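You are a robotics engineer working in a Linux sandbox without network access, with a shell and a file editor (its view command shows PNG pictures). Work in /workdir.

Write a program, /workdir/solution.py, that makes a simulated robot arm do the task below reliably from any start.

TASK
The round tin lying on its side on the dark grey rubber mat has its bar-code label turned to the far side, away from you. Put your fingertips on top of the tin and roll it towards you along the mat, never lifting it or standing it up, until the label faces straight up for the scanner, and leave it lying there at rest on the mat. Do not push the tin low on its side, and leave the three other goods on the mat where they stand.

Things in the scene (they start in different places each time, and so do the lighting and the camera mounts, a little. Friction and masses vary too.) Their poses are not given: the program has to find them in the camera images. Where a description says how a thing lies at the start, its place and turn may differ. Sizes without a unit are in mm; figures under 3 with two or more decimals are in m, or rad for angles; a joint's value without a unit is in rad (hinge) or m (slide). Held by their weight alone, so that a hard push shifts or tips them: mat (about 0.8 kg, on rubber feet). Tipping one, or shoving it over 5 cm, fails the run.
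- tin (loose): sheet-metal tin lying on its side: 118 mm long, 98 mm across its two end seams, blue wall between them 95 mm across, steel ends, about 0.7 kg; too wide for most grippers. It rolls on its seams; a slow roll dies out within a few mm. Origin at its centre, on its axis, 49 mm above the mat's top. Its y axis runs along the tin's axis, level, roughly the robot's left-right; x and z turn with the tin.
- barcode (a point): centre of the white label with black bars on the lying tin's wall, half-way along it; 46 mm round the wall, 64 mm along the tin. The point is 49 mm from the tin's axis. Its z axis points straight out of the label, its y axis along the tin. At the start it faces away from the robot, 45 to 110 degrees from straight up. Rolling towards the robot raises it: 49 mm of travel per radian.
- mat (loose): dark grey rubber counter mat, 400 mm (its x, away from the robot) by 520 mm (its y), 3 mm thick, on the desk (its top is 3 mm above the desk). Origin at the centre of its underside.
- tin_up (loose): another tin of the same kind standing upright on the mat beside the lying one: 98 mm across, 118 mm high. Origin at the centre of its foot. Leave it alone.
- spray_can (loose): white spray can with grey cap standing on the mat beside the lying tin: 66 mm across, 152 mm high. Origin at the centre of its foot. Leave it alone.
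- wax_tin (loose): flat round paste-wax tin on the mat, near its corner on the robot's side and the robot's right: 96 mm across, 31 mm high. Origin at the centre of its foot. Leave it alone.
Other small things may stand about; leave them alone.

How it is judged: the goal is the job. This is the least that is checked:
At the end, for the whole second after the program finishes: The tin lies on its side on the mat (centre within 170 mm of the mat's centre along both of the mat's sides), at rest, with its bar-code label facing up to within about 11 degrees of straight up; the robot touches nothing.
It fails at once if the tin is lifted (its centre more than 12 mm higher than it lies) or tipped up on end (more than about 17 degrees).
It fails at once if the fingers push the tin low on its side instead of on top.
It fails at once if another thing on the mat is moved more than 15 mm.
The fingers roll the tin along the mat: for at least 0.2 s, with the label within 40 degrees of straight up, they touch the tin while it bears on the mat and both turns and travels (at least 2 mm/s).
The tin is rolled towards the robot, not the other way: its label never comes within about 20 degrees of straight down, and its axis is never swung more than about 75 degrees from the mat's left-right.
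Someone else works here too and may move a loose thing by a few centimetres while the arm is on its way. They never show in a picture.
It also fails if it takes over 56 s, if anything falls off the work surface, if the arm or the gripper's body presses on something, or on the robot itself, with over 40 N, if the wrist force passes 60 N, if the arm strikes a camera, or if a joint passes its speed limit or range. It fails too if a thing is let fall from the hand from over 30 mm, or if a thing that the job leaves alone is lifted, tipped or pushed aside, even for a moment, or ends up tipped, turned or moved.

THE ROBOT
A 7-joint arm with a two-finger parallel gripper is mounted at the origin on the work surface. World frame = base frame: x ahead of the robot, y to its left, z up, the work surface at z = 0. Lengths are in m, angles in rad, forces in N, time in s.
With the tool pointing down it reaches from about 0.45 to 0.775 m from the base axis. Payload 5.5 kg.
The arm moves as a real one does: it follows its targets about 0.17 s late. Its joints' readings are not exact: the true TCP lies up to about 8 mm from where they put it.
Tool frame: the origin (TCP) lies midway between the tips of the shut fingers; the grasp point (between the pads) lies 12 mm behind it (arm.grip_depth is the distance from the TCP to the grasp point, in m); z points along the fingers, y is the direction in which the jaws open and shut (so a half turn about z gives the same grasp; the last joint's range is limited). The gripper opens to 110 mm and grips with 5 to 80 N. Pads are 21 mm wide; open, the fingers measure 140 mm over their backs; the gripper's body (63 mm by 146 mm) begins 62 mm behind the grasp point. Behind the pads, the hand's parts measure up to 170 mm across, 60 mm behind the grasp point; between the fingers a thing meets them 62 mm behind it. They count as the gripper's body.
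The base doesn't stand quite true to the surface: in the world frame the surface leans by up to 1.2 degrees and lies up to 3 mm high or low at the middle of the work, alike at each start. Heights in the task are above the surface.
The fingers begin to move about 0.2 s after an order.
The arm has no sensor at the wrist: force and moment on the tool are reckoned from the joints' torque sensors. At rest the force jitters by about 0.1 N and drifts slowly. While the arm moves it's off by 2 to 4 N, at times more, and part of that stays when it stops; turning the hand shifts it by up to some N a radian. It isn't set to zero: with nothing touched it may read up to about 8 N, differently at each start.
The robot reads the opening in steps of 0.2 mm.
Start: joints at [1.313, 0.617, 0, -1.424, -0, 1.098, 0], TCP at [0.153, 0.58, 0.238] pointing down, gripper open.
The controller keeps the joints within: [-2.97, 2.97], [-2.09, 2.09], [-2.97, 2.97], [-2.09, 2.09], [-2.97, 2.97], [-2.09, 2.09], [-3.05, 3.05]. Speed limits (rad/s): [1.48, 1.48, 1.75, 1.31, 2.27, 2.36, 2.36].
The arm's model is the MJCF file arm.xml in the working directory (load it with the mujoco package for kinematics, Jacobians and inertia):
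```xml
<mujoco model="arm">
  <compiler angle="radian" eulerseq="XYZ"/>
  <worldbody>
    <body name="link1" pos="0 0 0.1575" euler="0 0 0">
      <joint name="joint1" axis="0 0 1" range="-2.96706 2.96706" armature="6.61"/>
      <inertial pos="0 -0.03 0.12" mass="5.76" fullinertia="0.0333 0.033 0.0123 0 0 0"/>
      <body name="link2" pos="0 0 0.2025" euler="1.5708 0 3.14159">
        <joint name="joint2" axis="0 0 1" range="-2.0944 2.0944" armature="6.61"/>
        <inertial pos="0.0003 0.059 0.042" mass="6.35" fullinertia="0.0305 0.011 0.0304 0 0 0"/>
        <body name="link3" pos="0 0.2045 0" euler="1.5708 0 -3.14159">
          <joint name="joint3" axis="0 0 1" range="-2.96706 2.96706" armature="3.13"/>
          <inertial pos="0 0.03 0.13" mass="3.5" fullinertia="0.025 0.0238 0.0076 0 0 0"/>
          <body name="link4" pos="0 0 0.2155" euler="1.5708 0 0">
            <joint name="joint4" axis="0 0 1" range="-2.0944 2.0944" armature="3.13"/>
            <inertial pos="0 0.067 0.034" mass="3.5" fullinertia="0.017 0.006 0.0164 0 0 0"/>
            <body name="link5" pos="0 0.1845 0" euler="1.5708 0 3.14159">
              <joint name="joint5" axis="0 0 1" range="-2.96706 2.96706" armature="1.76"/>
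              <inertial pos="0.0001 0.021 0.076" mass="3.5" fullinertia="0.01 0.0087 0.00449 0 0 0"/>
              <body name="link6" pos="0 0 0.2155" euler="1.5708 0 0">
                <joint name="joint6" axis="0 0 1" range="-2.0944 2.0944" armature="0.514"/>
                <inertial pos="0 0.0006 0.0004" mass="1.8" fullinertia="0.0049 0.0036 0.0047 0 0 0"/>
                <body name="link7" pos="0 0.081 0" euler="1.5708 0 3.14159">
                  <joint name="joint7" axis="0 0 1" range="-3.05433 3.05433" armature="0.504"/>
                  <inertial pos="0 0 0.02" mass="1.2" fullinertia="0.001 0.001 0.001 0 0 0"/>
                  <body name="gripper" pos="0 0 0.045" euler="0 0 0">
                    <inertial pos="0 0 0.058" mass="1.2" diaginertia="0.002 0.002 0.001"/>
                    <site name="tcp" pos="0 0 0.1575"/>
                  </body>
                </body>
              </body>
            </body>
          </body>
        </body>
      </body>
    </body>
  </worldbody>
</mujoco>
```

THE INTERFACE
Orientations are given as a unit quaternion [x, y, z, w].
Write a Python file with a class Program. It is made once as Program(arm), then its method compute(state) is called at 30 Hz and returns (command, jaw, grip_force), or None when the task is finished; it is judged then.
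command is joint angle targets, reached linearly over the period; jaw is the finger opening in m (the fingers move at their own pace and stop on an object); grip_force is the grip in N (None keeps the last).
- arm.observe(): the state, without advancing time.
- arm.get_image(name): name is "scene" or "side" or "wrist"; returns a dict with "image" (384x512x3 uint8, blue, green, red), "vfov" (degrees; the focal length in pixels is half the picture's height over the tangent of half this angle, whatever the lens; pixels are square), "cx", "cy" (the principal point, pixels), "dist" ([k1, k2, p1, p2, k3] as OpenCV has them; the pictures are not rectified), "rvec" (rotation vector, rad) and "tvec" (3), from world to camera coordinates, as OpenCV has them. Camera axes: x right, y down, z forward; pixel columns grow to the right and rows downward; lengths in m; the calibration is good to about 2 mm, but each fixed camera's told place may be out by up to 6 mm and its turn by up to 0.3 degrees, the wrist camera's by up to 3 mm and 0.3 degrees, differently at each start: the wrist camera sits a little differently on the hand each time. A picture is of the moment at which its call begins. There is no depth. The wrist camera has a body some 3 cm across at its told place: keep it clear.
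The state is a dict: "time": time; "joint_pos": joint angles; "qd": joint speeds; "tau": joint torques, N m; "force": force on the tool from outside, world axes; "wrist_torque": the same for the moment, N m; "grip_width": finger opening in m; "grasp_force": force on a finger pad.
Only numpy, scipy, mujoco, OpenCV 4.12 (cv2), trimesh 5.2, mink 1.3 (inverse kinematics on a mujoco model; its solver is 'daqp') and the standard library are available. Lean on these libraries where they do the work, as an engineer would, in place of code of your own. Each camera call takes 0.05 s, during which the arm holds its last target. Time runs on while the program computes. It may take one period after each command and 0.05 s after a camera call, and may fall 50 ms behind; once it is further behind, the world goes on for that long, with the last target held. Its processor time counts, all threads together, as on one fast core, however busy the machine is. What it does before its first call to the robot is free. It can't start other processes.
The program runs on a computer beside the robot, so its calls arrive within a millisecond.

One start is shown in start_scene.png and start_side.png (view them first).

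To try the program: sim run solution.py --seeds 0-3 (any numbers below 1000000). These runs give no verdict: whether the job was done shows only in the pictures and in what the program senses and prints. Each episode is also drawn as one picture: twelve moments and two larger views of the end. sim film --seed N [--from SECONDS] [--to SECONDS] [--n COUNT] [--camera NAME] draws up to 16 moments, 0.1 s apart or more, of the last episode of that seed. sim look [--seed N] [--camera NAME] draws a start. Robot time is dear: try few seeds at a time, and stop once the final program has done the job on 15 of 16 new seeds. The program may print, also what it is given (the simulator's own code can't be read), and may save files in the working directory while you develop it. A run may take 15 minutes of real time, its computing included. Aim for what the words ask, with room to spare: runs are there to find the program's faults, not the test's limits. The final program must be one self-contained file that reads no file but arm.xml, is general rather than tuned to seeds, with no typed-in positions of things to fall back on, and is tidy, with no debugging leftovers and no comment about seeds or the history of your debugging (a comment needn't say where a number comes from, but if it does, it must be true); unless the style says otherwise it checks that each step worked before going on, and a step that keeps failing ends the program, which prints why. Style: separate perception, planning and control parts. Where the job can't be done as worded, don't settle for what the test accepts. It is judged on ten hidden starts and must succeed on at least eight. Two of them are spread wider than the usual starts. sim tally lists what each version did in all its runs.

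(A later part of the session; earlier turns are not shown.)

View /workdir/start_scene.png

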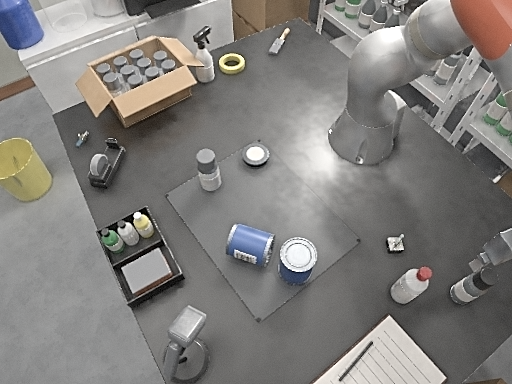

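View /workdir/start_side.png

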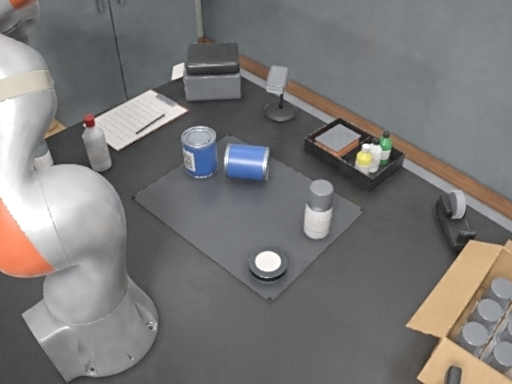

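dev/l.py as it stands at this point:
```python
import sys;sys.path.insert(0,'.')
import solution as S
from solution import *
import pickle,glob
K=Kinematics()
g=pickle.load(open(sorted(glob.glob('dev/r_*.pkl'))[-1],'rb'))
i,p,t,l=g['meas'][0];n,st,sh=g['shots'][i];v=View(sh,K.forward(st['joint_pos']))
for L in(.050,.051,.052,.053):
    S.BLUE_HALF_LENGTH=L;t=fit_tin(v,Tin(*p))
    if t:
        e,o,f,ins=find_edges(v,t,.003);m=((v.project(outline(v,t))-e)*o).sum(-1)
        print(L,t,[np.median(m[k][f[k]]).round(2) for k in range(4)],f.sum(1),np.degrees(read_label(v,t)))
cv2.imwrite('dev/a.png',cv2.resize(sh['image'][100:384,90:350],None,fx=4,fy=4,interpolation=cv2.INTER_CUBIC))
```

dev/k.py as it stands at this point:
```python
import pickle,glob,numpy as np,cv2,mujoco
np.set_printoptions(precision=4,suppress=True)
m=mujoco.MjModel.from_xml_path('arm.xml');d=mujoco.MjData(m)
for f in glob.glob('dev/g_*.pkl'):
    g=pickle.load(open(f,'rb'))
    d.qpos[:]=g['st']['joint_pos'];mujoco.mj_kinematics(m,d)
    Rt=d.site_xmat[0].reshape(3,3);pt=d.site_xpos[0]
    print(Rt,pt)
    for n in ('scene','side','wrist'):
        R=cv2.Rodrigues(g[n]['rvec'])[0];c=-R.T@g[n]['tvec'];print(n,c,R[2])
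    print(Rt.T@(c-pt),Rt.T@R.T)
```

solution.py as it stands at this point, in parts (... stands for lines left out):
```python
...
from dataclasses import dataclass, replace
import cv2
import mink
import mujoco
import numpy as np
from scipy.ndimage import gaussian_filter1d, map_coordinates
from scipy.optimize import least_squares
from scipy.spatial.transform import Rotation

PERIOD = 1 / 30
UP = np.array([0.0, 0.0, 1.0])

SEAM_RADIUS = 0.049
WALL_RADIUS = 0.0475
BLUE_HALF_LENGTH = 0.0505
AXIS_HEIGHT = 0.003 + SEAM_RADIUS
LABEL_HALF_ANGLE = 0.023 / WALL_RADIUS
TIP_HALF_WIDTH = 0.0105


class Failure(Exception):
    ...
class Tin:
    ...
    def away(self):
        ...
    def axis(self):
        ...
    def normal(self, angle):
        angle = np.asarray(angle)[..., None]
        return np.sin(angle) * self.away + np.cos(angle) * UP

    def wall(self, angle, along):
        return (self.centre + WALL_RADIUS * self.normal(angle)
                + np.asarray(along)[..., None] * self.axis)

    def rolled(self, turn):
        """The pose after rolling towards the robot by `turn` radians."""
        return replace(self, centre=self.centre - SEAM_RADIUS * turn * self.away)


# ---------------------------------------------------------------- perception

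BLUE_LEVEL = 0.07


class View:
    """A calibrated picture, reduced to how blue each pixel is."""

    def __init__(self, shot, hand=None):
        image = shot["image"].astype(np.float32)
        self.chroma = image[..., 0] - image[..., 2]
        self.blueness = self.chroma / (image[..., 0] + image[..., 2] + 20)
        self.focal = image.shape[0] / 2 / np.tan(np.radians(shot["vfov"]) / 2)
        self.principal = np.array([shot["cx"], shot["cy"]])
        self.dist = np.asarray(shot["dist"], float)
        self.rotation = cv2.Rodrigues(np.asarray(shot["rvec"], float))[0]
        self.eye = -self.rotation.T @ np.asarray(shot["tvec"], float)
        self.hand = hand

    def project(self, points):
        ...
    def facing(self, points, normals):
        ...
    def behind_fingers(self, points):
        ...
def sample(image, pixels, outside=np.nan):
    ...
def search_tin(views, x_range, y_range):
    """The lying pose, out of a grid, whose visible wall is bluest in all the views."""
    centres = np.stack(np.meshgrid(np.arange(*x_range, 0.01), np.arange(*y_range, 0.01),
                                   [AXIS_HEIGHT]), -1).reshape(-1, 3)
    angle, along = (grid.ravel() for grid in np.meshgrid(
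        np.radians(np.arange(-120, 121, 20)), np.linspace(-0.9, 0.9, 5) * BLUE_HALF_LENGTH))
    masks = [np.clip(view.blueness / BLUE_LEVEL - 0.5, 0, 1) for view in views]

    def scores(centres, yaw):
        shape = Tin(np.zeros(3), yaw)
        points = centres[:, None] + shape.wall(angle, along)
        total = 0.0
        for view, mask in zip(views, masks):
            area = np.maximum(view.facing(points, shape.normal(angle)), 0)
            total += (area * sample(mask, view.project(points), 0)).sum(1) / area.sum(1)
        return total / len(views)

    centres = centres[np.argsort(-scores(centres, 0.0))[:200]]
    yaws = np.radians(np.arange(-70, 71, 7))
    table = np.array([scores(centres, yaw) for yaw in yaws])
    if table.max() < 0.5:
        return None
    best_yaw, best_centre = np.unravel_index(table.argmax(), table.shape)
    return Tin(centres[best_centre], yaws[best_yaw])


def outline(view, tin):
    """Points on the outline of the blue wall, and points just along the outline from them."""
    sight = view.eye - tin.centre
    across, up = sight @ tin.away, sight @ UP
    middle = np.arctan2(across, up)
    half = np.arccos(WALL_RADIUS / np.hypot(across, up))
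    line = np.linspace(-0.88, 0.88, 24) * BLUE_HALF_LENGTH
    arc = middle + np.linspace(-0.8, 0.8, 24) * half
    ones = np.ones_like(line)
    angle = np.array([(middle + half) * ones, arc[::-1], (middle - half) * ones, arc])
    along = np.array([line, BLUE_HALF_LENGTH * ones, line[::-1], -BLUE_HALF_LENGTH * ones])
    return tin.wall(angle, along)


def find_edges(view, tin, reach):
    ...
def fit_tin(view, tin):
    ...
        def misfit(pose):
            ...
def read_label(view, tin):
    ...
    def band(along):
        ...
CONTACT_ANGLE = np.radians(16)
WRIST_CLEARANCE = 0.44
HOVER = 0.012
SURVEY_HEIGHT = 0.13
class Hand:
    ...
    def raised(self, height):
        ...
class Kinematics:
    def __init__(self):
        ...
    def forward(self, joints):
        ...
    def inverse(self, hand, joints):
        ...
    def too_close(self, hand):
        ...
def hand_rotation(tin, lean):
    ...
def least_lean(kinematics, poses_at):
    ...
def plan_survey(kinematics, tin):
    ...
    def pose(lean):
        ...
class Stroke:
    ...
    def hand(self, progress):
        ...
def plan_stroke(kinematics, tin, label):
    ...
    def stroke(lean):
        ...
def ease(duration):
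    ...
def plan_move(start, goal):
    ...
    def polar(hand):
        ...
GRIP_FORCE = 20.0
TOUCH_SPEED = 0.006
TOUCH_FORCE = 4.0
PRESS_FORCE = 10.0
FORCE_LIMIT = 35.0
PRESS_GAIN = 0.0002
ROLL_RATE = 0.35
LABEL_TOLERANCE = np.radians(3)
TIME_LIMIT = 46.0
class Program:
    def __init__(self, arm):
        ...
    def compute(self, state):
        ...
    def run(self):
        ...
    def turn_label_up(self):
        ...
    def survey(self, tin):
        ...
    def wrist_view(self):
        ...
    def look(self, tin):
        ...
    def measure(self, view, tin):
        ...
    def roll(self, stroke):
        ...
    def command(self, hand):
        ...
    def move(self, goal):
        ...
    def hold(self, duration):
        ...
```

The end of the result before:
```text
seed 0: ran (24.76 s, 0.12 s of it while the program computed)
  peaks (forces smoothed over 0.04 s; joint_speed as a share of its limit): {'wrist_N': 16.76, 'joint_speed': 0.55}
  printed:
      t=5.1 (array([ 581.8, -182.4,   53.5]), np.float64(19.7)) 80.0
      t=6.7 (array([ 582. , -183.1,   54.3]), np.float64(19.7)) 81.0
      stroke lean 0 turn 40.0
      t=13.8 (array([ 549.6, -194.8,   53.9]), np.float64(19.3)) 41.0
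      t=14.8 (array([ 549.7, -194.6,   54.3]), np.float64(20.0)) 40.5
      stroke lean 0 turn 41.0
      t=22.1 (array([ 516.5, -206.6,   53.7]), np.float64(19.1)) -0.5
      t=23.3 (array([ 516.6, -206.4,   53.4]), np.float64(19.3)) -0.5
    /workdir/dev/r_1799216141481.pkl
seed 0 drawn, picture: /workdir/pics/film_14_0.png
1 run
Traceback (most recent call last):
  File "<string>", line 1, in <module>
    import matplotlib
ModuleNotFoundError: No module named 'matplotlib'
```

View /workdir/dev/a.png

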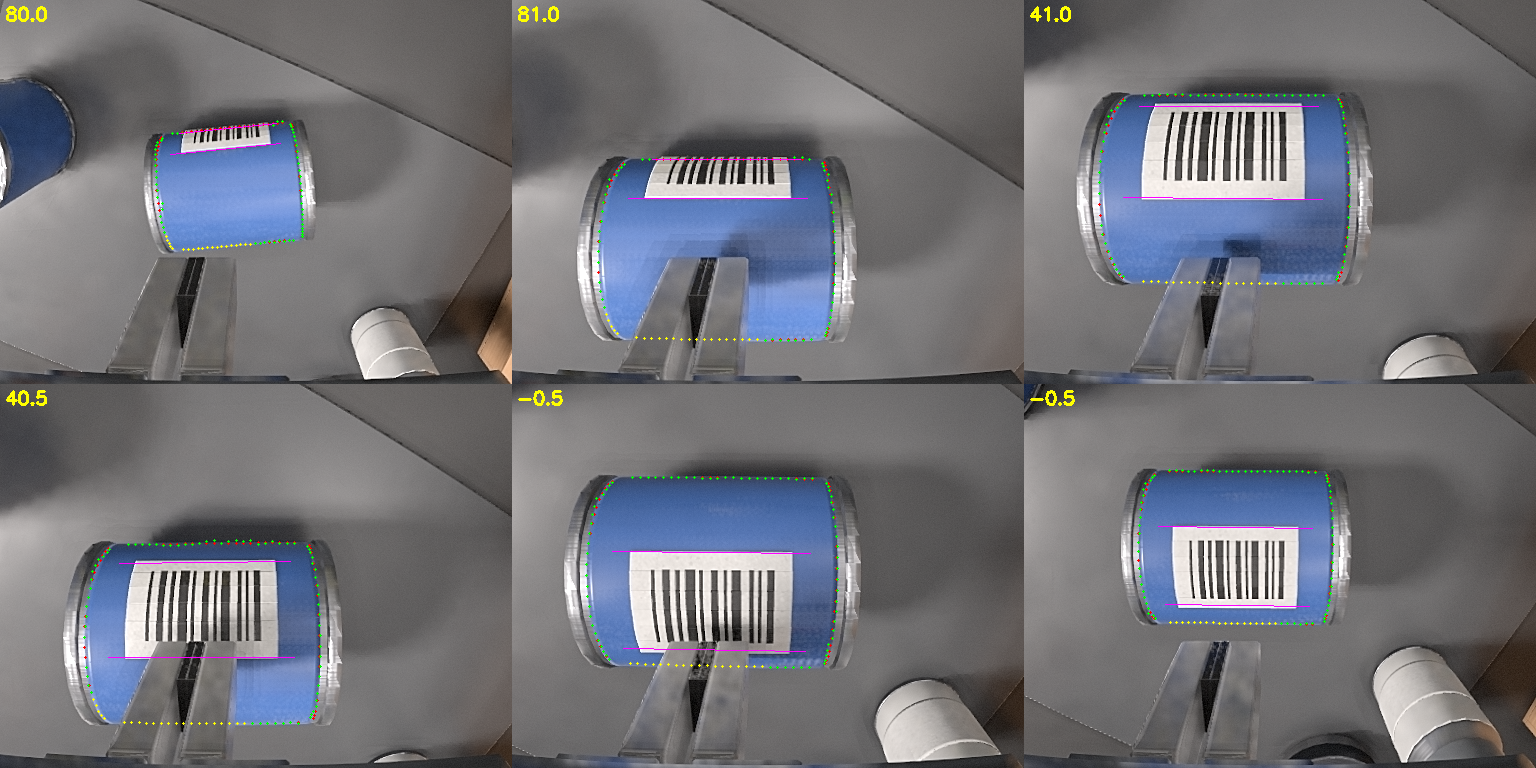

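```bash
cd /workdir; cat > dev/p.py <<'E'
import sys,pickle,glob,numpy as np,cv2
F=sorted(glob.glob('dev/r_*.pkl'));rows=[]
for a in sys.argv[1:]:
    L=pickle.load(open(F[int(a)],'rb'))['log'];im=np.full((300,1600,3),255,np.uint8)
    T=max(L[-1,0],30);X=L[:,0]/T*1590
    for f in range(-10,31,5): cv2.line(im,(0,220-7*f),(1600,220-7*f),(220,220,220));cv2.putText(im,str(f),(0,220-7*f),0,.4,0)
    for t in range(0,int(T),2): cv2.putText(im,str(t),(int(t/T*1590),298),0,.4,0)
    f=L[:,1:4]-L[np.searchsorted(L[:,0],5.3),1:4]
    for y,c in((f[:,0],(0,0,255)),(f[:,1],(0,160,0)),(f[:,2],(255,0,0)),((L[:,6]-.1)*1000,(0,0,0)),((L[:,9]-.1)*1000,(150,150,150))):
        cv2.polylines(im,[np.c_[X,220-7*y].astype(np.int32)],False,c)
    rows.append(im)
cv2.imwrite('dev/b.png',np.vstack(rows))
E
python dev/p.py -1
```

View /workdir/dev/b.png

View /workdir/pics/film_14_0.png

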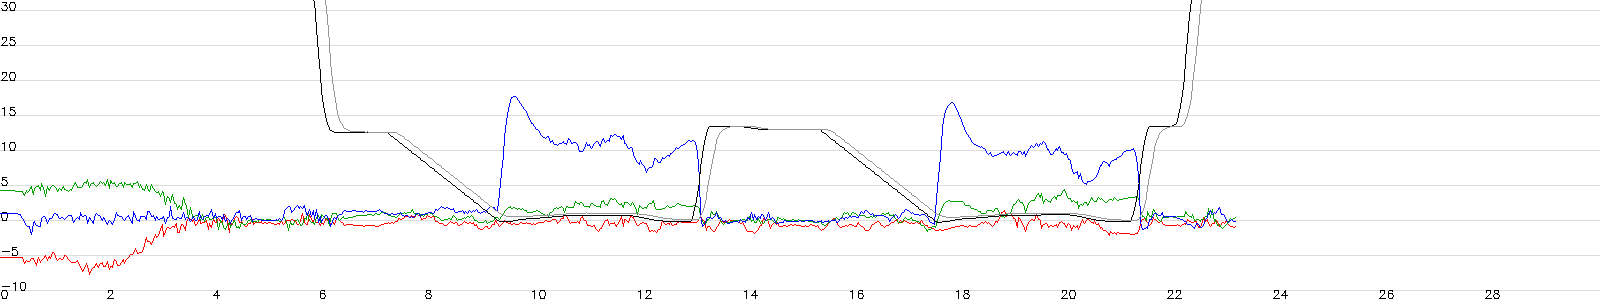

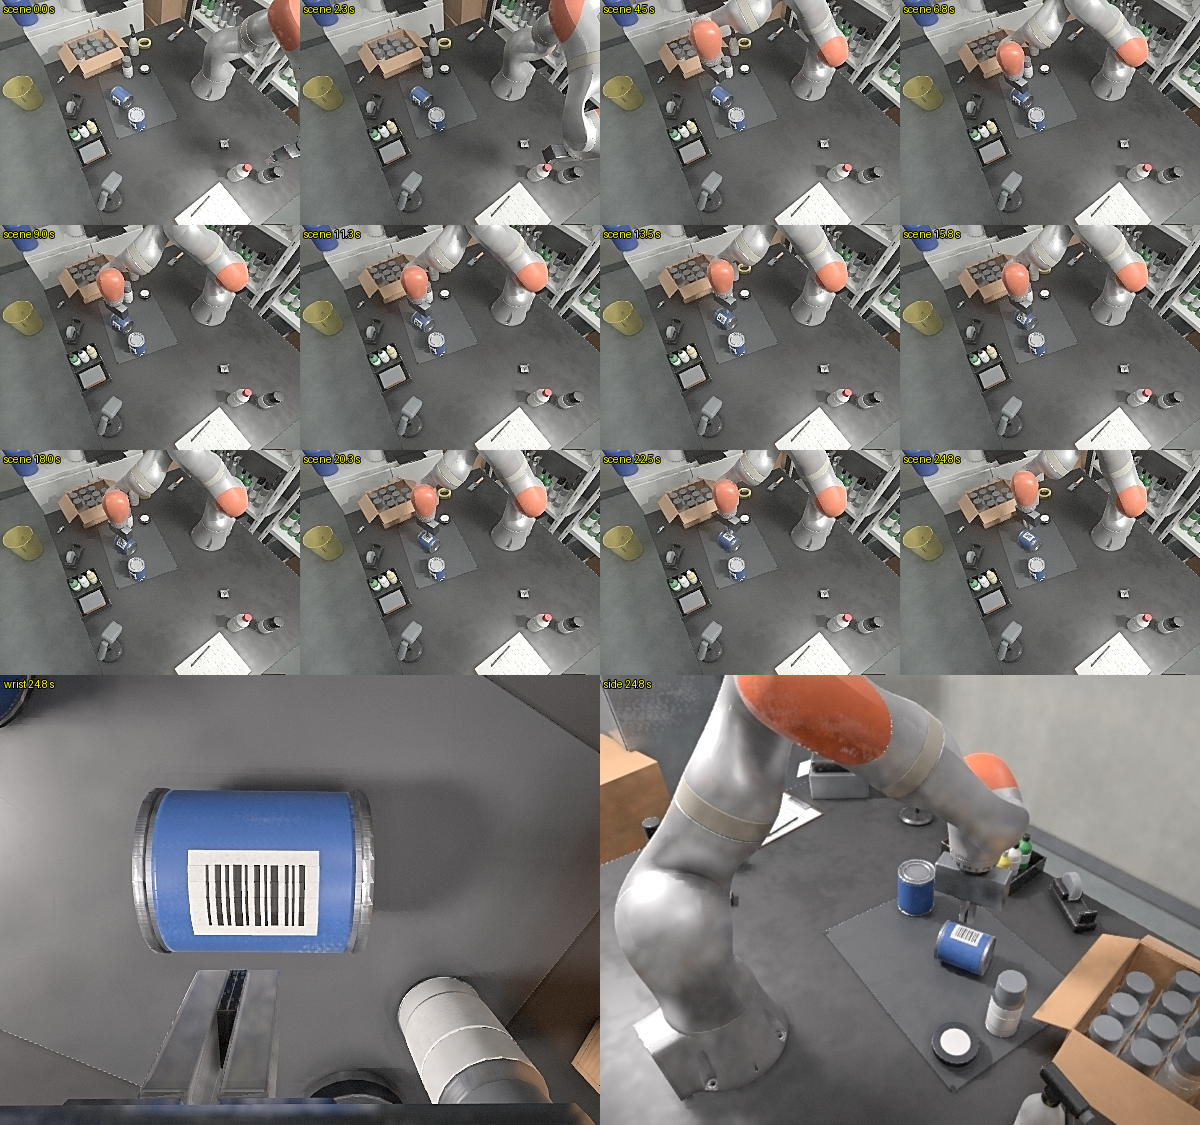

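```bash
cd /workdir; python - <<'E'
s=open('solution.py').read()
s=s.replace('''        self.focal = image.shape[0]''','''        self.blue_mask = np.clip(self.blueness / BLUE_LEVEL - 0.5, 0, 1)
        self.whiteness = image.min(-1) / 255
        self.focal = image.shape[0]''')
s=s.replace("reduced to how blue each pixel is","reduced to how blue and how white each pixel is")
s=s.replace('''    masks = [np.clip(view.blueness / BLUE_LEVEL - 0.5, 0, 1) for view in views]
''','')
s=s.replace("for view, mask in zip(views, masks):","for view in views:").replace("sample(mask, view","sample(view.blue_mask, view")
s=s.replace('''def outline(view, tin):''','''def rings(radius, heights, half_angle):
    """Points round an upright axis, as (towards the camera, sideways, up)."""
    angle, z = np.meshgrid(np.radians(np.linspace(-half_angle, half_angle, 7)), heights)
    return np.stack([radius * np.cos(angle), radius * np.sin(angle), z], -1).reshape(-1, 3)


def flanks(offset, heights):
    """Points to either side of an upright axis, in the same frame as `rings`."""
    return np.array([[0, side * offset, z] for side in (-1, 1) for z in heights])


# Name, radius, height, colour channel, points that show the colour, points that do not.
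GOODS = (
    ("upright tin", 0.049, 0.118, "blue_mask",
     rings(0.0475, [0.02, 0.05, 0.075, 0.105], 65), rings(0.025, [0.121], 154)),
    ("spray can", 0.033, 0.152, "whiteness",
     rings(0.033, [0.015, 0.04, 0.065, 0.09], 55), flanks(0.044, [0.015, 0.04, 0.065, 0.09])),
    ("wax tin", 0.048, 0.031, "whiteness",
     rings(0.02, [0.034], 154), rings(0.04, [0.034], 154)),
)


def search_neighbours(views, tin):
    """Those of the other goods that show clearly in all the views, near the lying tin."""
    offsets = np.arange(-0.3, 0.3, 0.006)
    forward, sideways = (grid.ravel() for grid in np.meshgrid(offsets[offsets < 0.15], offsets))
    feet = (tin.centre + np.outer(forward, tin.away) + np.outer(sideways, tin.axis)) * [1, 1, 0]
    neighbours = []
    for name, radius, height, channel, coloured, plain in GOODS:
        places = feet[tin.gap_to(feet) > radius - 0.01]
        contrasts = []
        for view in views:
            towards = (view.eye - places) * [1, 1, 0]
            towards /= np.linalg.norm(towards, axis=1, keepdims=True)
            frames = np.stack([towards, np.cross(UP, towards), np.tile(UP, (len(places), 1))], 1)
            on, off = (sample(getattr(view, channel), view.project(places[:, None] + points @ frames), 0)
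                       for points in (coloured, plain))
            contrasts.append(on.mean(1) - off.mean(1))
        contrast = np.sqrt(np.prod(np.maximum(contrasts, 0), axis=0))
        neighbours.append((name,places[contrast.argmax()],radius,height,contrast.max()))
    return neighbours


def outline(view, tin):''')
s=s.replace('''    def rolled(self''','''    def gap_to(self, points):
        """Level distance from points to the tin's footprint."""
        offset = points - self.centre
        return np.hypot(np.maximum(np.abs(offset @ self.away) - SEAM_RADIUS, 0),
                        np.maximum(np.abs(offset @ self.axis) - HALF_LENGTH, 0))

    def rolled(self''')
s=s.replace("BLUE_HALF_LENGTH = 0.0505","HALF_LENGTH = 0.059\nBLUE_HALF_LENGTH = 0.0505")
open('solution.py','w').write(s)
E
cat > dev/t2.py <<'E'
import sys;sys.path.insert(0,'.')
from solution import *
import pickle,glob,time
np.set_printoptions(precision=3,suppress=True)
T=[]
for f in sorted(glob.glob('dev/g_*.pkl')):
    g=pickle.load(open(f,'rb'));V=[View(g[n]) for n in('scene','side')]
    t0=time.time();t=search_tin(V,(.3,.85),(-.5,.5));t1=time.time();N=search_neighbours(V,t);t2=time.time()
    im=g['scene']['image'].copy()
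    for q in V[0].project(outline(V[0],t)).reshape(-1,2): cv2.circle(im,tuple(np.round(q).astype(int)),0,(0,0,255),-1)
    s=''
    for n,p,r,h,c in N:
        s+=' | %.2f f%4.0f a%4.0f gap%4.0f'%(c,1e3*(p-t.centre)@t.away,1e3*(p-t.centre)@t.axis,1e3*(min(t.rolled(a).gap_to(p) for a in np.linspace(0,1.92,20))-r))
        for z in(.003,h+.003):
            a=np.linspace(0,6.3,30);cv2.polylines(im,[np.round(V[0].project(p+np.c_[r*np.cos(a),r*np.sin(a),z+0*a])).astype(np.int32)],False,(0,255,0))
    print(t.centre,round(np.degrees(t.yaw)),s,'%.2f %.2f'%(t1-t0,t2-t1));T.append(im[60:384,100:450])
cv2.imwrite('dev/a.png',np.vstack([np.hstack(T[i:i+4]) for i in(0,4,8)]))
E
python dev/t2.py
```

View /workdir/dev/a.png

```text
[0.57  0.1   0.052] 7  | 0.83 f-132 a 180 gap  72 | 0.27 f-246 a-222 gap 160 | 0.52 f-246 a-222 gap 145 0.36 0.29
[ 0.57  -0.18   0.052] 14  | 0.78 f  42 a 192 gap  84 | 0.27 f-282 a-102 gap 112 | 0.55 f-288 a -96 gap 102 0.41 0.22
[0.55  0.21  0.052] -14  | 0.54 f -18 a 222 gap 114 | 0.27 f-150 a-210 gap 118 | 0.56 f-144 a-192 gap  85 0.39 0.22
[ 0.54  -0.1    0.052] -7  | 0.79 f -18 a 150 gap  42 | 0.27 f-186 a-234 gap 147 | 0.56 f-186 a-240 gap 138 0.34 0.26
[0.57  0.12  0.052] 0  | 0.74 f -12 a 198 gap  90 | 0.29 f-222 a-180 gap 111 | 0.53 f-216 a-186 gap  98 0.35 0.23
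[ 0.52  -0.24   0.052] -14  | 0.85 f -78 a 252 gap 144 | 0.32 f -96 a-150 gap  58 | 0.59 f -96 a-150 gap  43 0.40 0.26
[ 0.45  -0.16   0.052] -35  | 0.67 f-150 a 192 gap  84 | 0.28 f -54 a-198 gap 106 | 0.56 f -54 a-198 gap  91 0.32 0.23
[ 0.49  -0.05   0.052] 28  | 0.82 f  84 a 228 gap 124 | 0.32 f-204 a -78 gap  31 | 0.61 f-210 a -72 gap  20 0.34 0.26
[0.53  0.27  0.052] 21  | 0.83 f -18 a 174 gap  66 | 0.20 f-282 a-150 gap 133 | 0.28 f-282 a-144 gap 115 0.37 0.28
[0.52  0.1   0.052] 28  | 0.80 f  78 a 156 gap  52 | 0.26 f-252 a -84 gap  79 | 0.53 f-264 a -78 gap  74 0.31 0.20
[0.5   0.03  0.052] 14  | 0.80 f 102 a 126 gap  36 | 0.22 f-210 a-192 gap 116 | 0.43 f-210 a-192 gap 101 0.33 0.24
[ 0.47  -0.09   0.052] -14  | 0.84 f -24 a 240 gap 132 | 0.24 f-150 a-138 gap  46 | 0.45 f-156 a-144 gap  38 0.31 0.21
```

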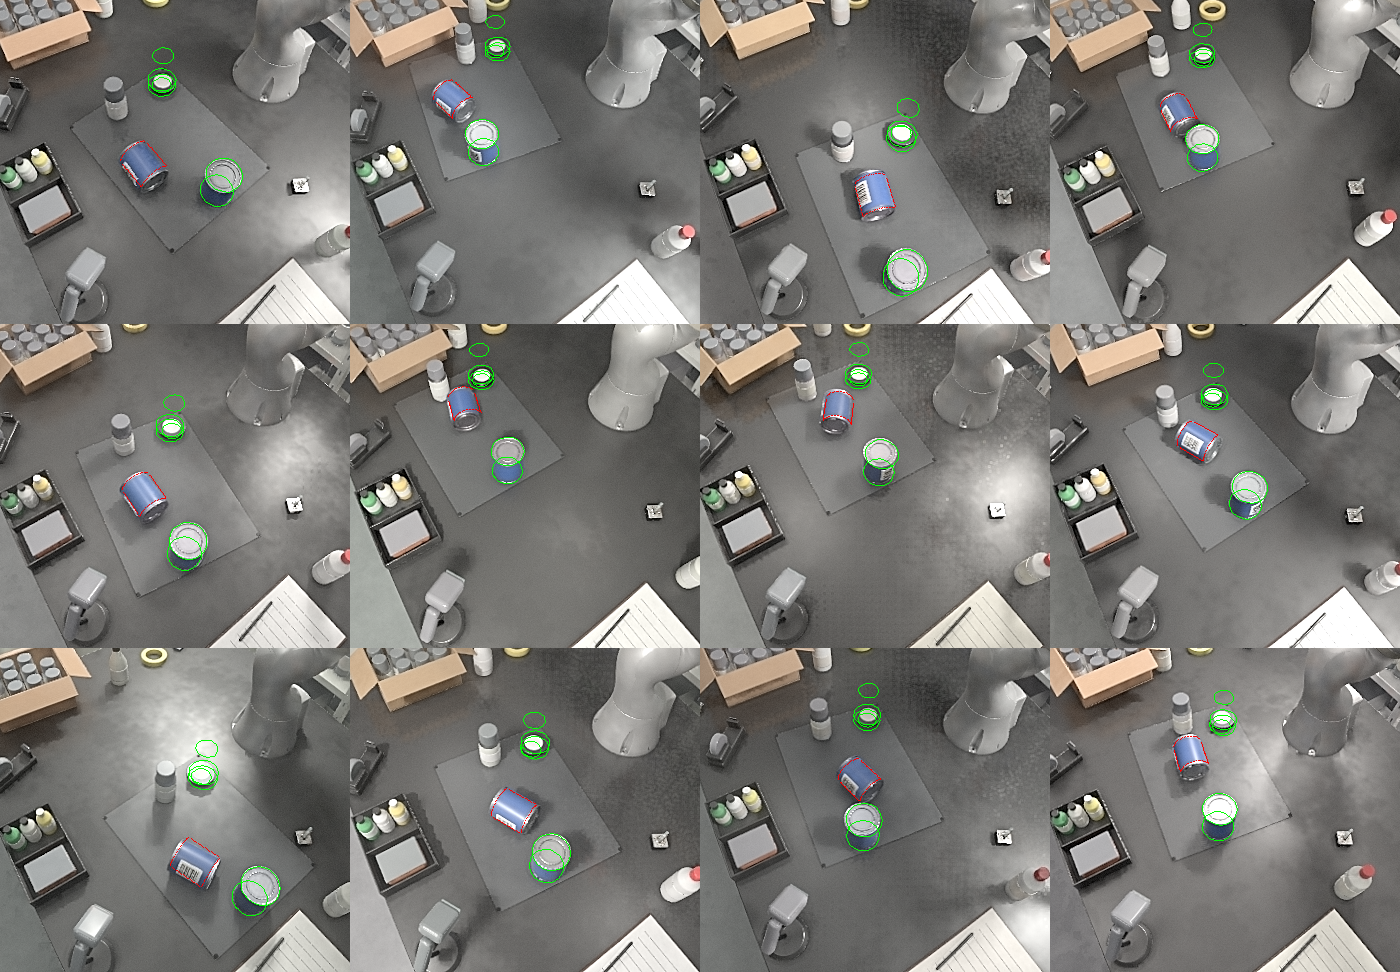

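```bash
cd /workdir; python - <<'E'
s=open('solution.py').read()
a=s.index('    ("spray can", 0.033');b=s.index('def search_neighbours')
s=s[:a]+'''    ("wax tin", 0.048, 0.031, "whiteness",
     rings(0.02, [0.034], 154), rings(0.04, [0.034], 154)),
    ("spray can", 0.033, 0.152, "whiteness",
     rings(0.033, [0.015, 0.035, 0.055, 0.075], 55), flanks(0.044, [0.015, 0.035, 0.055, 0.075])),
)


'''+s[b:]
s=s.replace('''        contrasts = []
''','''        for other in neighbours:
            places = places[np.linalg.norm(places - other[1], axis=1) > radius + other[2]]
        contrasts = []
''')
open('solution.py','w').write(s)
E
python dev/t2.py
```

View /workdir/dev/a.png

```text
[0.57  0.1   0.052] 7  | 0.83 f-132 a 180 gap  72 | 0.52 f-246 a-222 gap 145 | 0.18 f -60 a-228 gap 136 0.38 0.24
[ 0.57  -0.18   0.052] 14  | 0.78 f  42 a 192 gap  84 | 0.55 f-288 a -96 gap 102 | 0.26 f-180 a-156 gap  71 0.32 0.20
[0.55  0.21  0.052] -14  | 0.54 f -18 a 222 gap 114 | 0.56 f-144 a-192 gap  85 | 0.23 f  48 a-180 gap  88 0.34 0.20
[ 0.54  -0.1    0.052] -7  | 0.79 f -18 a 150 gap  42 | 0.56 f-186 a-240 gap 138 | 0.21 f -18 a-258 gap 166 0.35 0.22
[0.57  0.12  0.052] 0  | 0.74 f -12 a 198 gap  90 | 0.53 f-216 a-186 gap  98 | 0.18 f -48 a-204 gap 112 0.55 0.28
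[ 0.52  -0.24   0.052] -14  | 0.85 f -78 a 252 gap 144 | 0.59 f -96 a-150 gap  43 | 0.18 f  60 a -96 gap   6 0.34 0.23
[ 0.45  -0.16   0.052] -35  | 0.67 f-150 a 192 gap  84 | 0.56 f -54 a-198 gap  91 | 0.22 f 126 a-102 gap  55 0.33 0.20
[ 0.49  -0.05   0.052] 28  | 0.82 f  84 a 228 gap 124 | 0.61 f-210 a -72 gap  20 | 0.29 f -54 a-156 gap  64 0.32 0.20
[0.53  0.27  0.052] 21  | 0.83 f -18 a 174 gap  66 | 0.28 f-282 a-144 gap 115 | 0.13 f-102 a 192 gap 100 0.32 0.24
[0.52  0.1   0.052] 28  | 0.80 f  78 a 156 gap  52 | 0.53 f-264 a -78 gap  74 | 0.16 f-222 a-246 gap 170 0.35 0.21
[0.5   0.03  0.052] 14  | 0.80 f 102 a 126 gap  36 | 0.43 f-210 a-192 gap 101 | 0.15 f -48 a-252 gap 160 0.32 0.20
[ 0.47  -0.09   0.052] -14  | 0.84 f -24 a 240 gap 132 | 0.45 f-156 a-144 gap  38 | 0.21 f -12 a-168 gap  76 0.33 0.22
```

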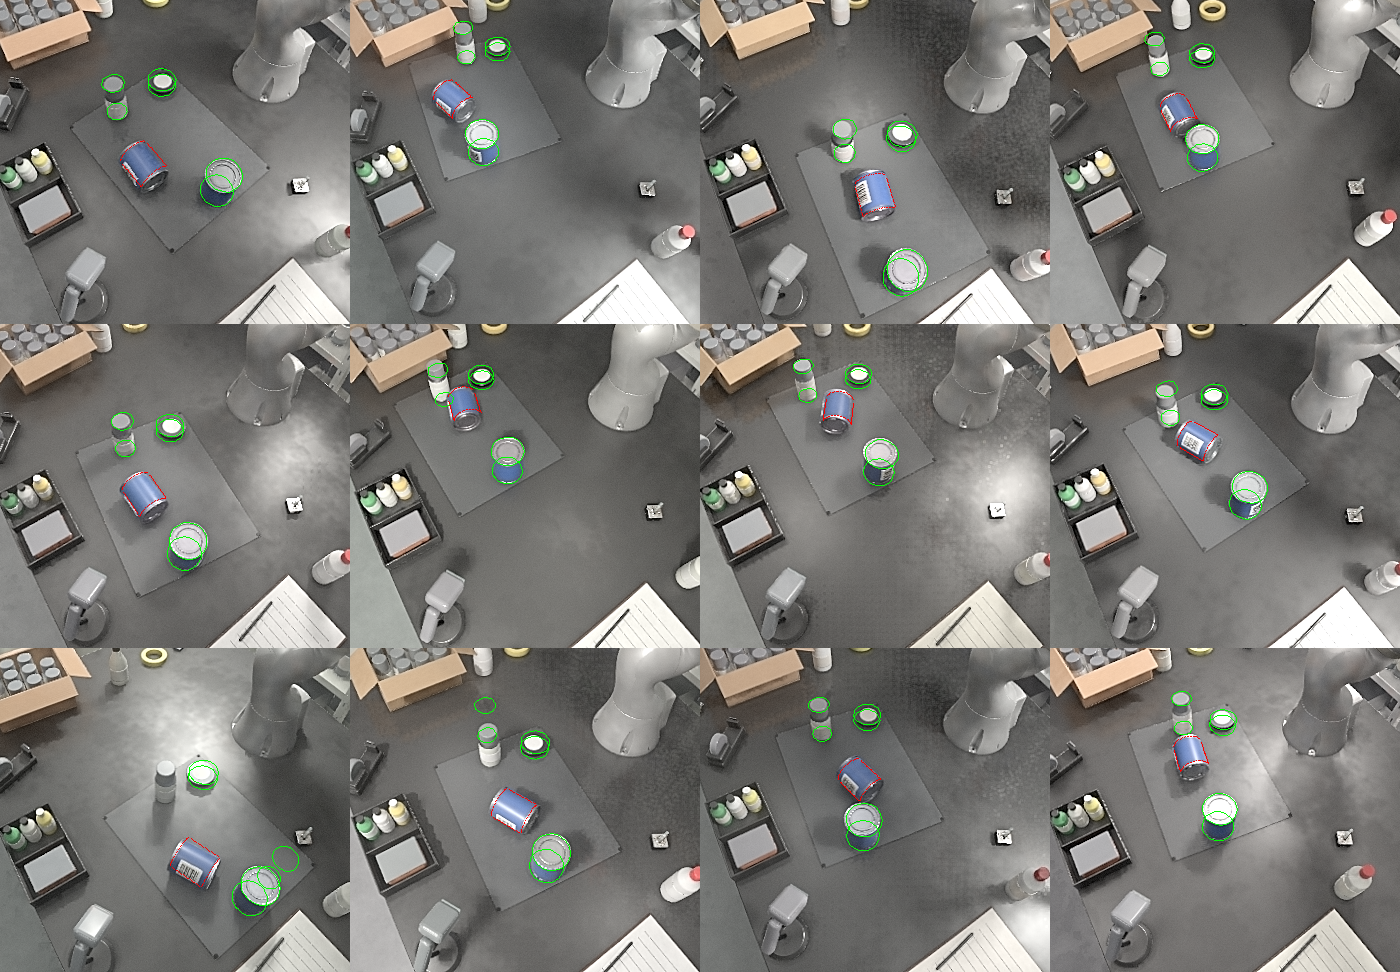

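```bash
cd /workdir; sed -i 's/contrasts.append(on.mean(1) - off.mean(1))/contrasts.append(np.percentile(on, 30, axis=1) - np.percentile(off, 65, axis=1))/' solution.py; python dev/t2.py
```

View /workdir/dev/a.png

```text
[0.57  0.1   0.052] 7  | 0.99 f-126 a 180 gap  72 | 0.49 f-246 a-222 gap 145 | 0.13 f -54 a-228 gap 136 0.34 0.25
[ 0.57  -0.18   0.052] 14  | 0.34 f  42 a 204 gap  96 | 0.53 f-288 a -96 gap 102 | 0.14 f-174 a-150 gap  63 0.30 0.22
[0.55  0.21  0.052] -14  | 0.28 f -18 a 222 gap 114 | 0.54 f-150 a-198 gap  91 | 0.10 f  48 a-186 gap  94 0.29 0.21
[ 0.54  -0.1    0.052] -7  | 0.90 f -18 a 150 gap  42 | 0.53 f-186 a-240 gap 138 | 0.11 f -12 a-252 gap 160 0.31 0.21
[0.57  0.12  0.052] 0  | 0.85 f -12 a 198 gap  90 | 0.52 f-216 a-186 gap  98 | 0.09 f -48 a-216 gap 124 0.30 0.21
[ 0.52  -0.24   0.052] -14  | 0.95 f -78 a 252 gap 144 | 0.57 f -96 a-150 gap  43 | 0.09 f  66 a-102 gap  13 0.31 0.21
[ 0.45  -0.16   0.052] -35  | 0.00 f-300 a-300 gap 239 | 0.53 f -54 a-198 gap  91 | 0.10 f 132 a-102 gap  60 0.30 0.24
[ 0.49  -0.05   0.052] 28  | 0.62 f  84 a 228 gap 124 | 0.60 f-210 a -72 gap  20 | 0.19 f -54 a-156 gap  64 0.34 0.22
[0.53  0.27  0.052] 21  | 0.77 f -18 a 174 gap  66 | 0.21 f-288 a-156 gap 126 | 0.11 f-102 a 198 gap 106 0.32 0.24
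[0.52  0.1   0.052] 28  | 0.86 f  78 a 156 gap  52 | 0.50 f-258 a -84 gap  70 | 0.05 f -36 a-282 gap 190 0.32 0.23
[0.5   0.03  0.052] 14  | 0.95 f 102 a 126 gap  36 | 0.40 f-216 a-186 gap  98 | 0.10 f -42 a-252 gap 160 0.31 0.22
[ 0.47  -0.09   0.052] -14  | 0.97 f -24 a 240 gap 132 | 0.42 f-156 a-156 gap  50 | 0.15 f  -6 a-156 gap  64 0.30 0.23
```

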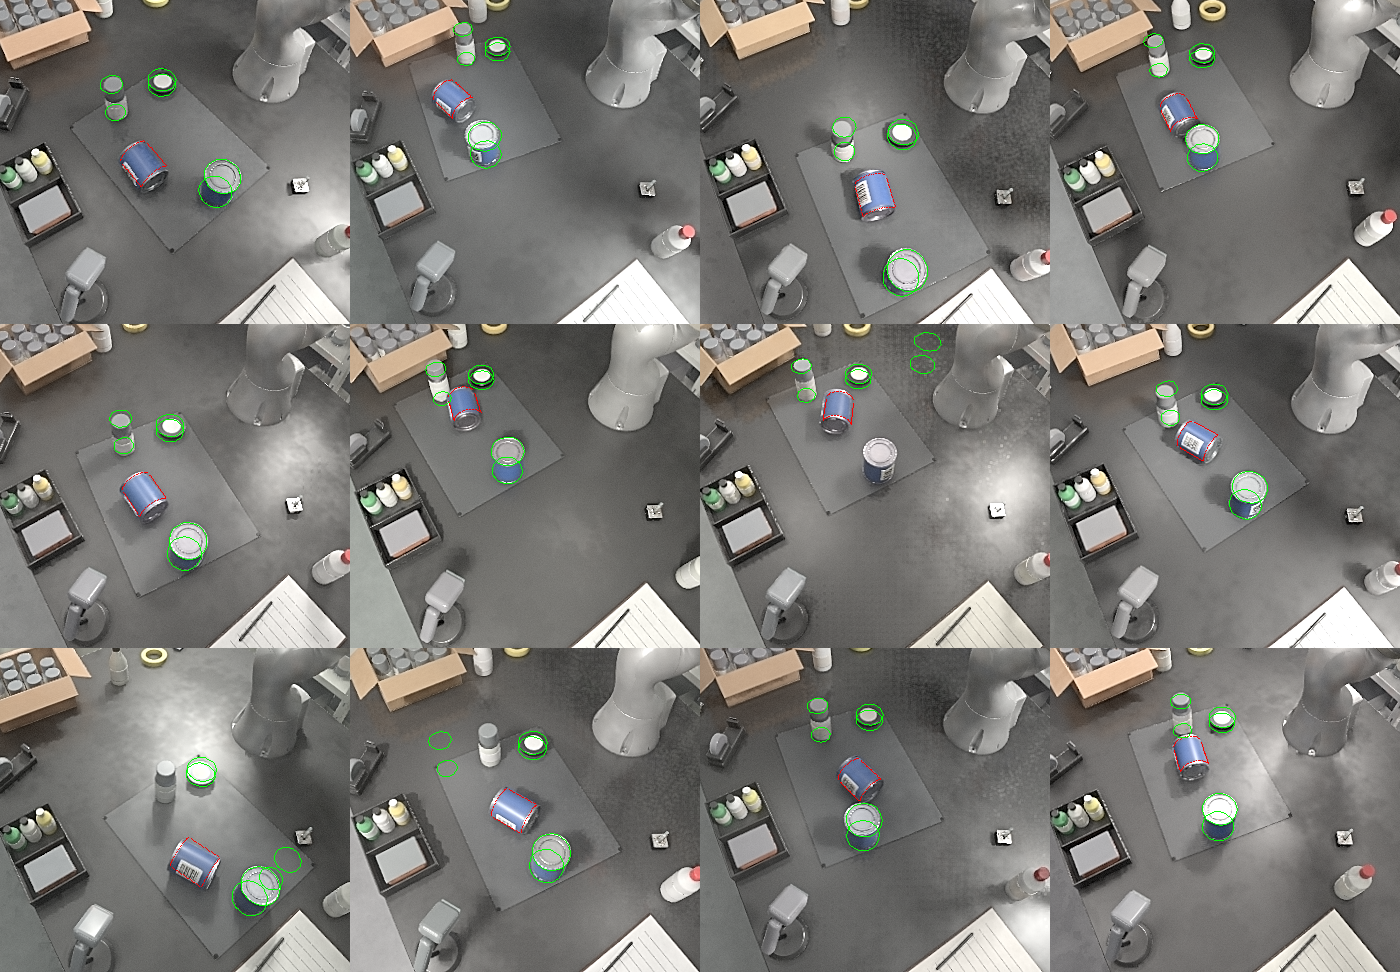

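```bash
cd /workdir; sed -i 's/contrasts.append(np.percentile.*/contrasts.append(on.mean(1) - off.mean(1))/' solution.py; cat > dev/t3.py <<'E'
import sys;sys.path.insert(0,'.')
from solution import *
import pickle,glob
F=sorted(glob.glob('dev/g_*.pkl'));R=[]
for k in(9,8,4,7):
    g=pickle.load(open(F[k],'rb'));V=[View(g[n]) for n in('scene','side')]
    t=search_tin(V,(.3,.85),(-.5,.5));p=search_neighbours(V,t)[2][1];row=[]
    for v,n in zip(V,('scene','side')):
        im=cv2.resize(g[n]['image'],None,fx=2,fy=2);to=(v.eye-p)*[1,1,0];to/=np.linalg.norm(to);fr=np.array([to,np.cross(UP,to),UP])
        for P,c in((GOODS[2][4],(0,0,255)),(GOODS[2][5],(0,255,0))):
            for q in v.project(p+P@fr): cv2.circle(im,tuple(np.round(q*2+.5).astype(int)),1,c,-1)
        row.append(im[180:680,300:760])
    R.append(np.vstack(row))
cv2.imwrite('dev/a.png',np.hstack(R))
E
python dev/t3.py
```

View /workdir/dev/a.png

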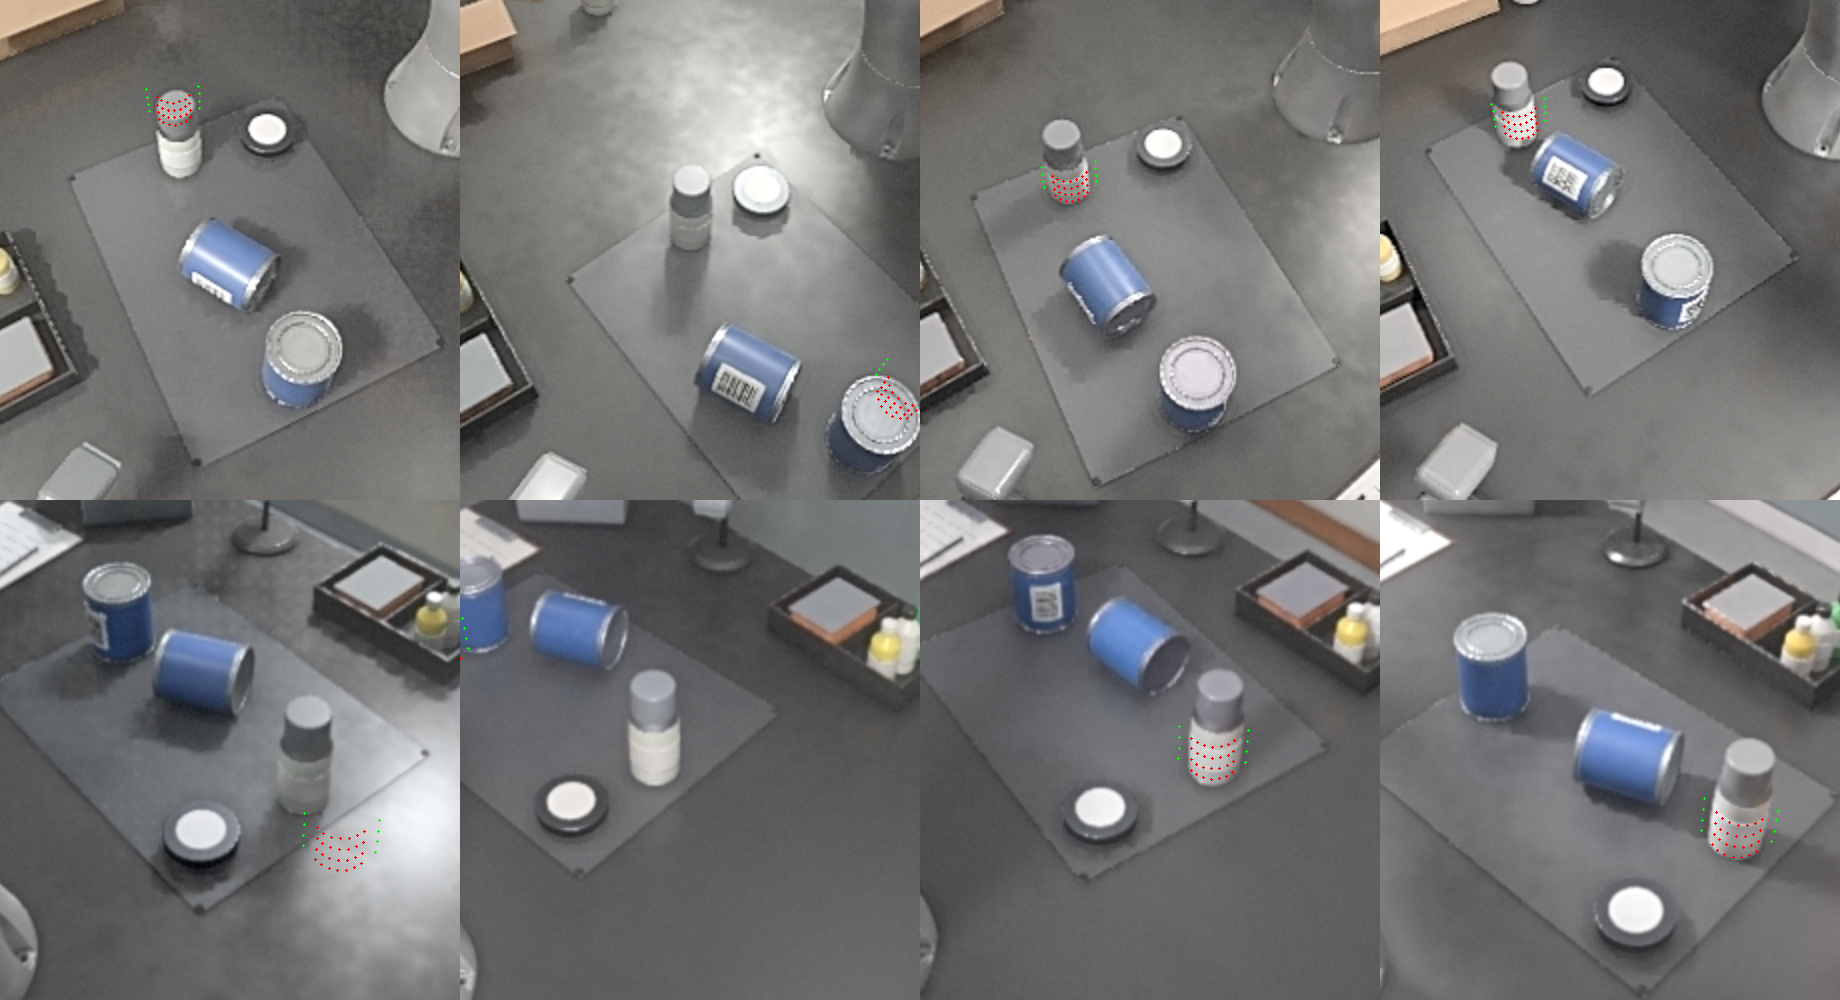

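```bash
cd /workdir; python - <<'E'
s=open('solution.py').read()
s=s.replace('''     rings(0.033, [0.015, 0.035, 0.055, 0.075], 55), flanks(0.044, [0.015, 0.035, 0.055, 0.075])),''',
'''     np.vstack([rings(0.033, [0.015, 0.045, 0.075], 55), rings(0.017, [0.155], 154)]),
     np.vstack([flanks(0.044, [0.015, 0.045, 0.075, 0.14]), rings(0.046, [0.003], 60)])),''')
s=s.replace("contrast = np.sqrt(np.prod(np.maximum(contrasts, 0), axis=0))","contrast = np.mean(contrasts, axis=0)")
s=s.replace("contrasts.append(on.mean(1) - off.mean(1))","contrasts.append(np.tanh((on[:, :, None] - off[:, None]) / 0.15).mean((1, 2)))")
open('solution.py','w').write(s)
E
python dev/t2.py
```

View /workdir/dev/a.png

```text
[0.57  0.1   0.052] 7  | 0.90 f-132 a 180 gap  72 | 1.00 f-246 a-222 gap 145 | 0.84 f -66 a-234 gap 142 0.34 0.31
[ 0.57  -0.18   0.052] 14  | 0.84 f  42 a 198 gap  90 | 1.00 f-288 a -96 gap 102 | 0.84 f-180 a-156 gap  71 0.31 0.27
[0.55  0.21  0.052] -14  | 0.77 f -18 a 222 gap 114 | 1.00 f-144 a-192 gap  85 | 0.75 f  54 a-180 gap  88 0.33 0.28
[ 0.54  -0.1    0.052] -7  | 0.87 f -18 a 150 gap  42 | 1.00 f-192 a-240 gap 139 | 0.81 f -18 a-258 gap 166 0.33 0.27
[0.57  0.12  0.052] 0  | 0.83 f -18 a 198 gap  90 | 1.00 f-216 a-186 gap  98 | 0.76 f -48 a-204 gap 112 0.34 0.27
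[ 0.52  -0.24   0.052] -14  | 0.90 f -78 a 252 gap 144 | 1.00 f -96 a-150 gap  43 | 0.75 f  66 a-132 gap  42 0.35 0.32
[ 0.45  -0.16   0.052] -35  | 0.79 f-150 a 186 gap  78 | 1.00 f -54 a-198 gap  91 | 0.79 f 126 a-102 gap  55 0.40 0.29
[ 0.49  -0.05   0.052] 28  | 0.87 f  84 a 228 gap 124 | 1.00 f-210 a -72 gap  20 | 0.86 f -42 a-156 gap  64 0.33 0.26
[0.53  0.27  0.052] 21  | 0.97 f -18 a 174 gap  66 | 0.80 f-288 a-156 gap 126 | 0.45 f-162 a-204 gap 113 0.31 0.25
[0.52  0.1   0.052] 28  | 0.91 f  78 a 156 gap  52 | 1.00 f-258 a -78 gap  68 | 0.48 f-144 a-186 gap  94 0.33 0.24
[0.5   0.03  0.052] 14  | 0.90 f 108 a 126 gap  40 | 0.99 f-210 a-192 gap 101 | 0.80 f -48 a-252 gap 160 0.33 0.24
[ 0.47  -0.09   0.052] -14  | 0.93 f -30 a 240 gap 132 | 0.99 f-150 a-150 gap  43 | 0.69 f -12 a-162 gap  70 0.29 0.22
```

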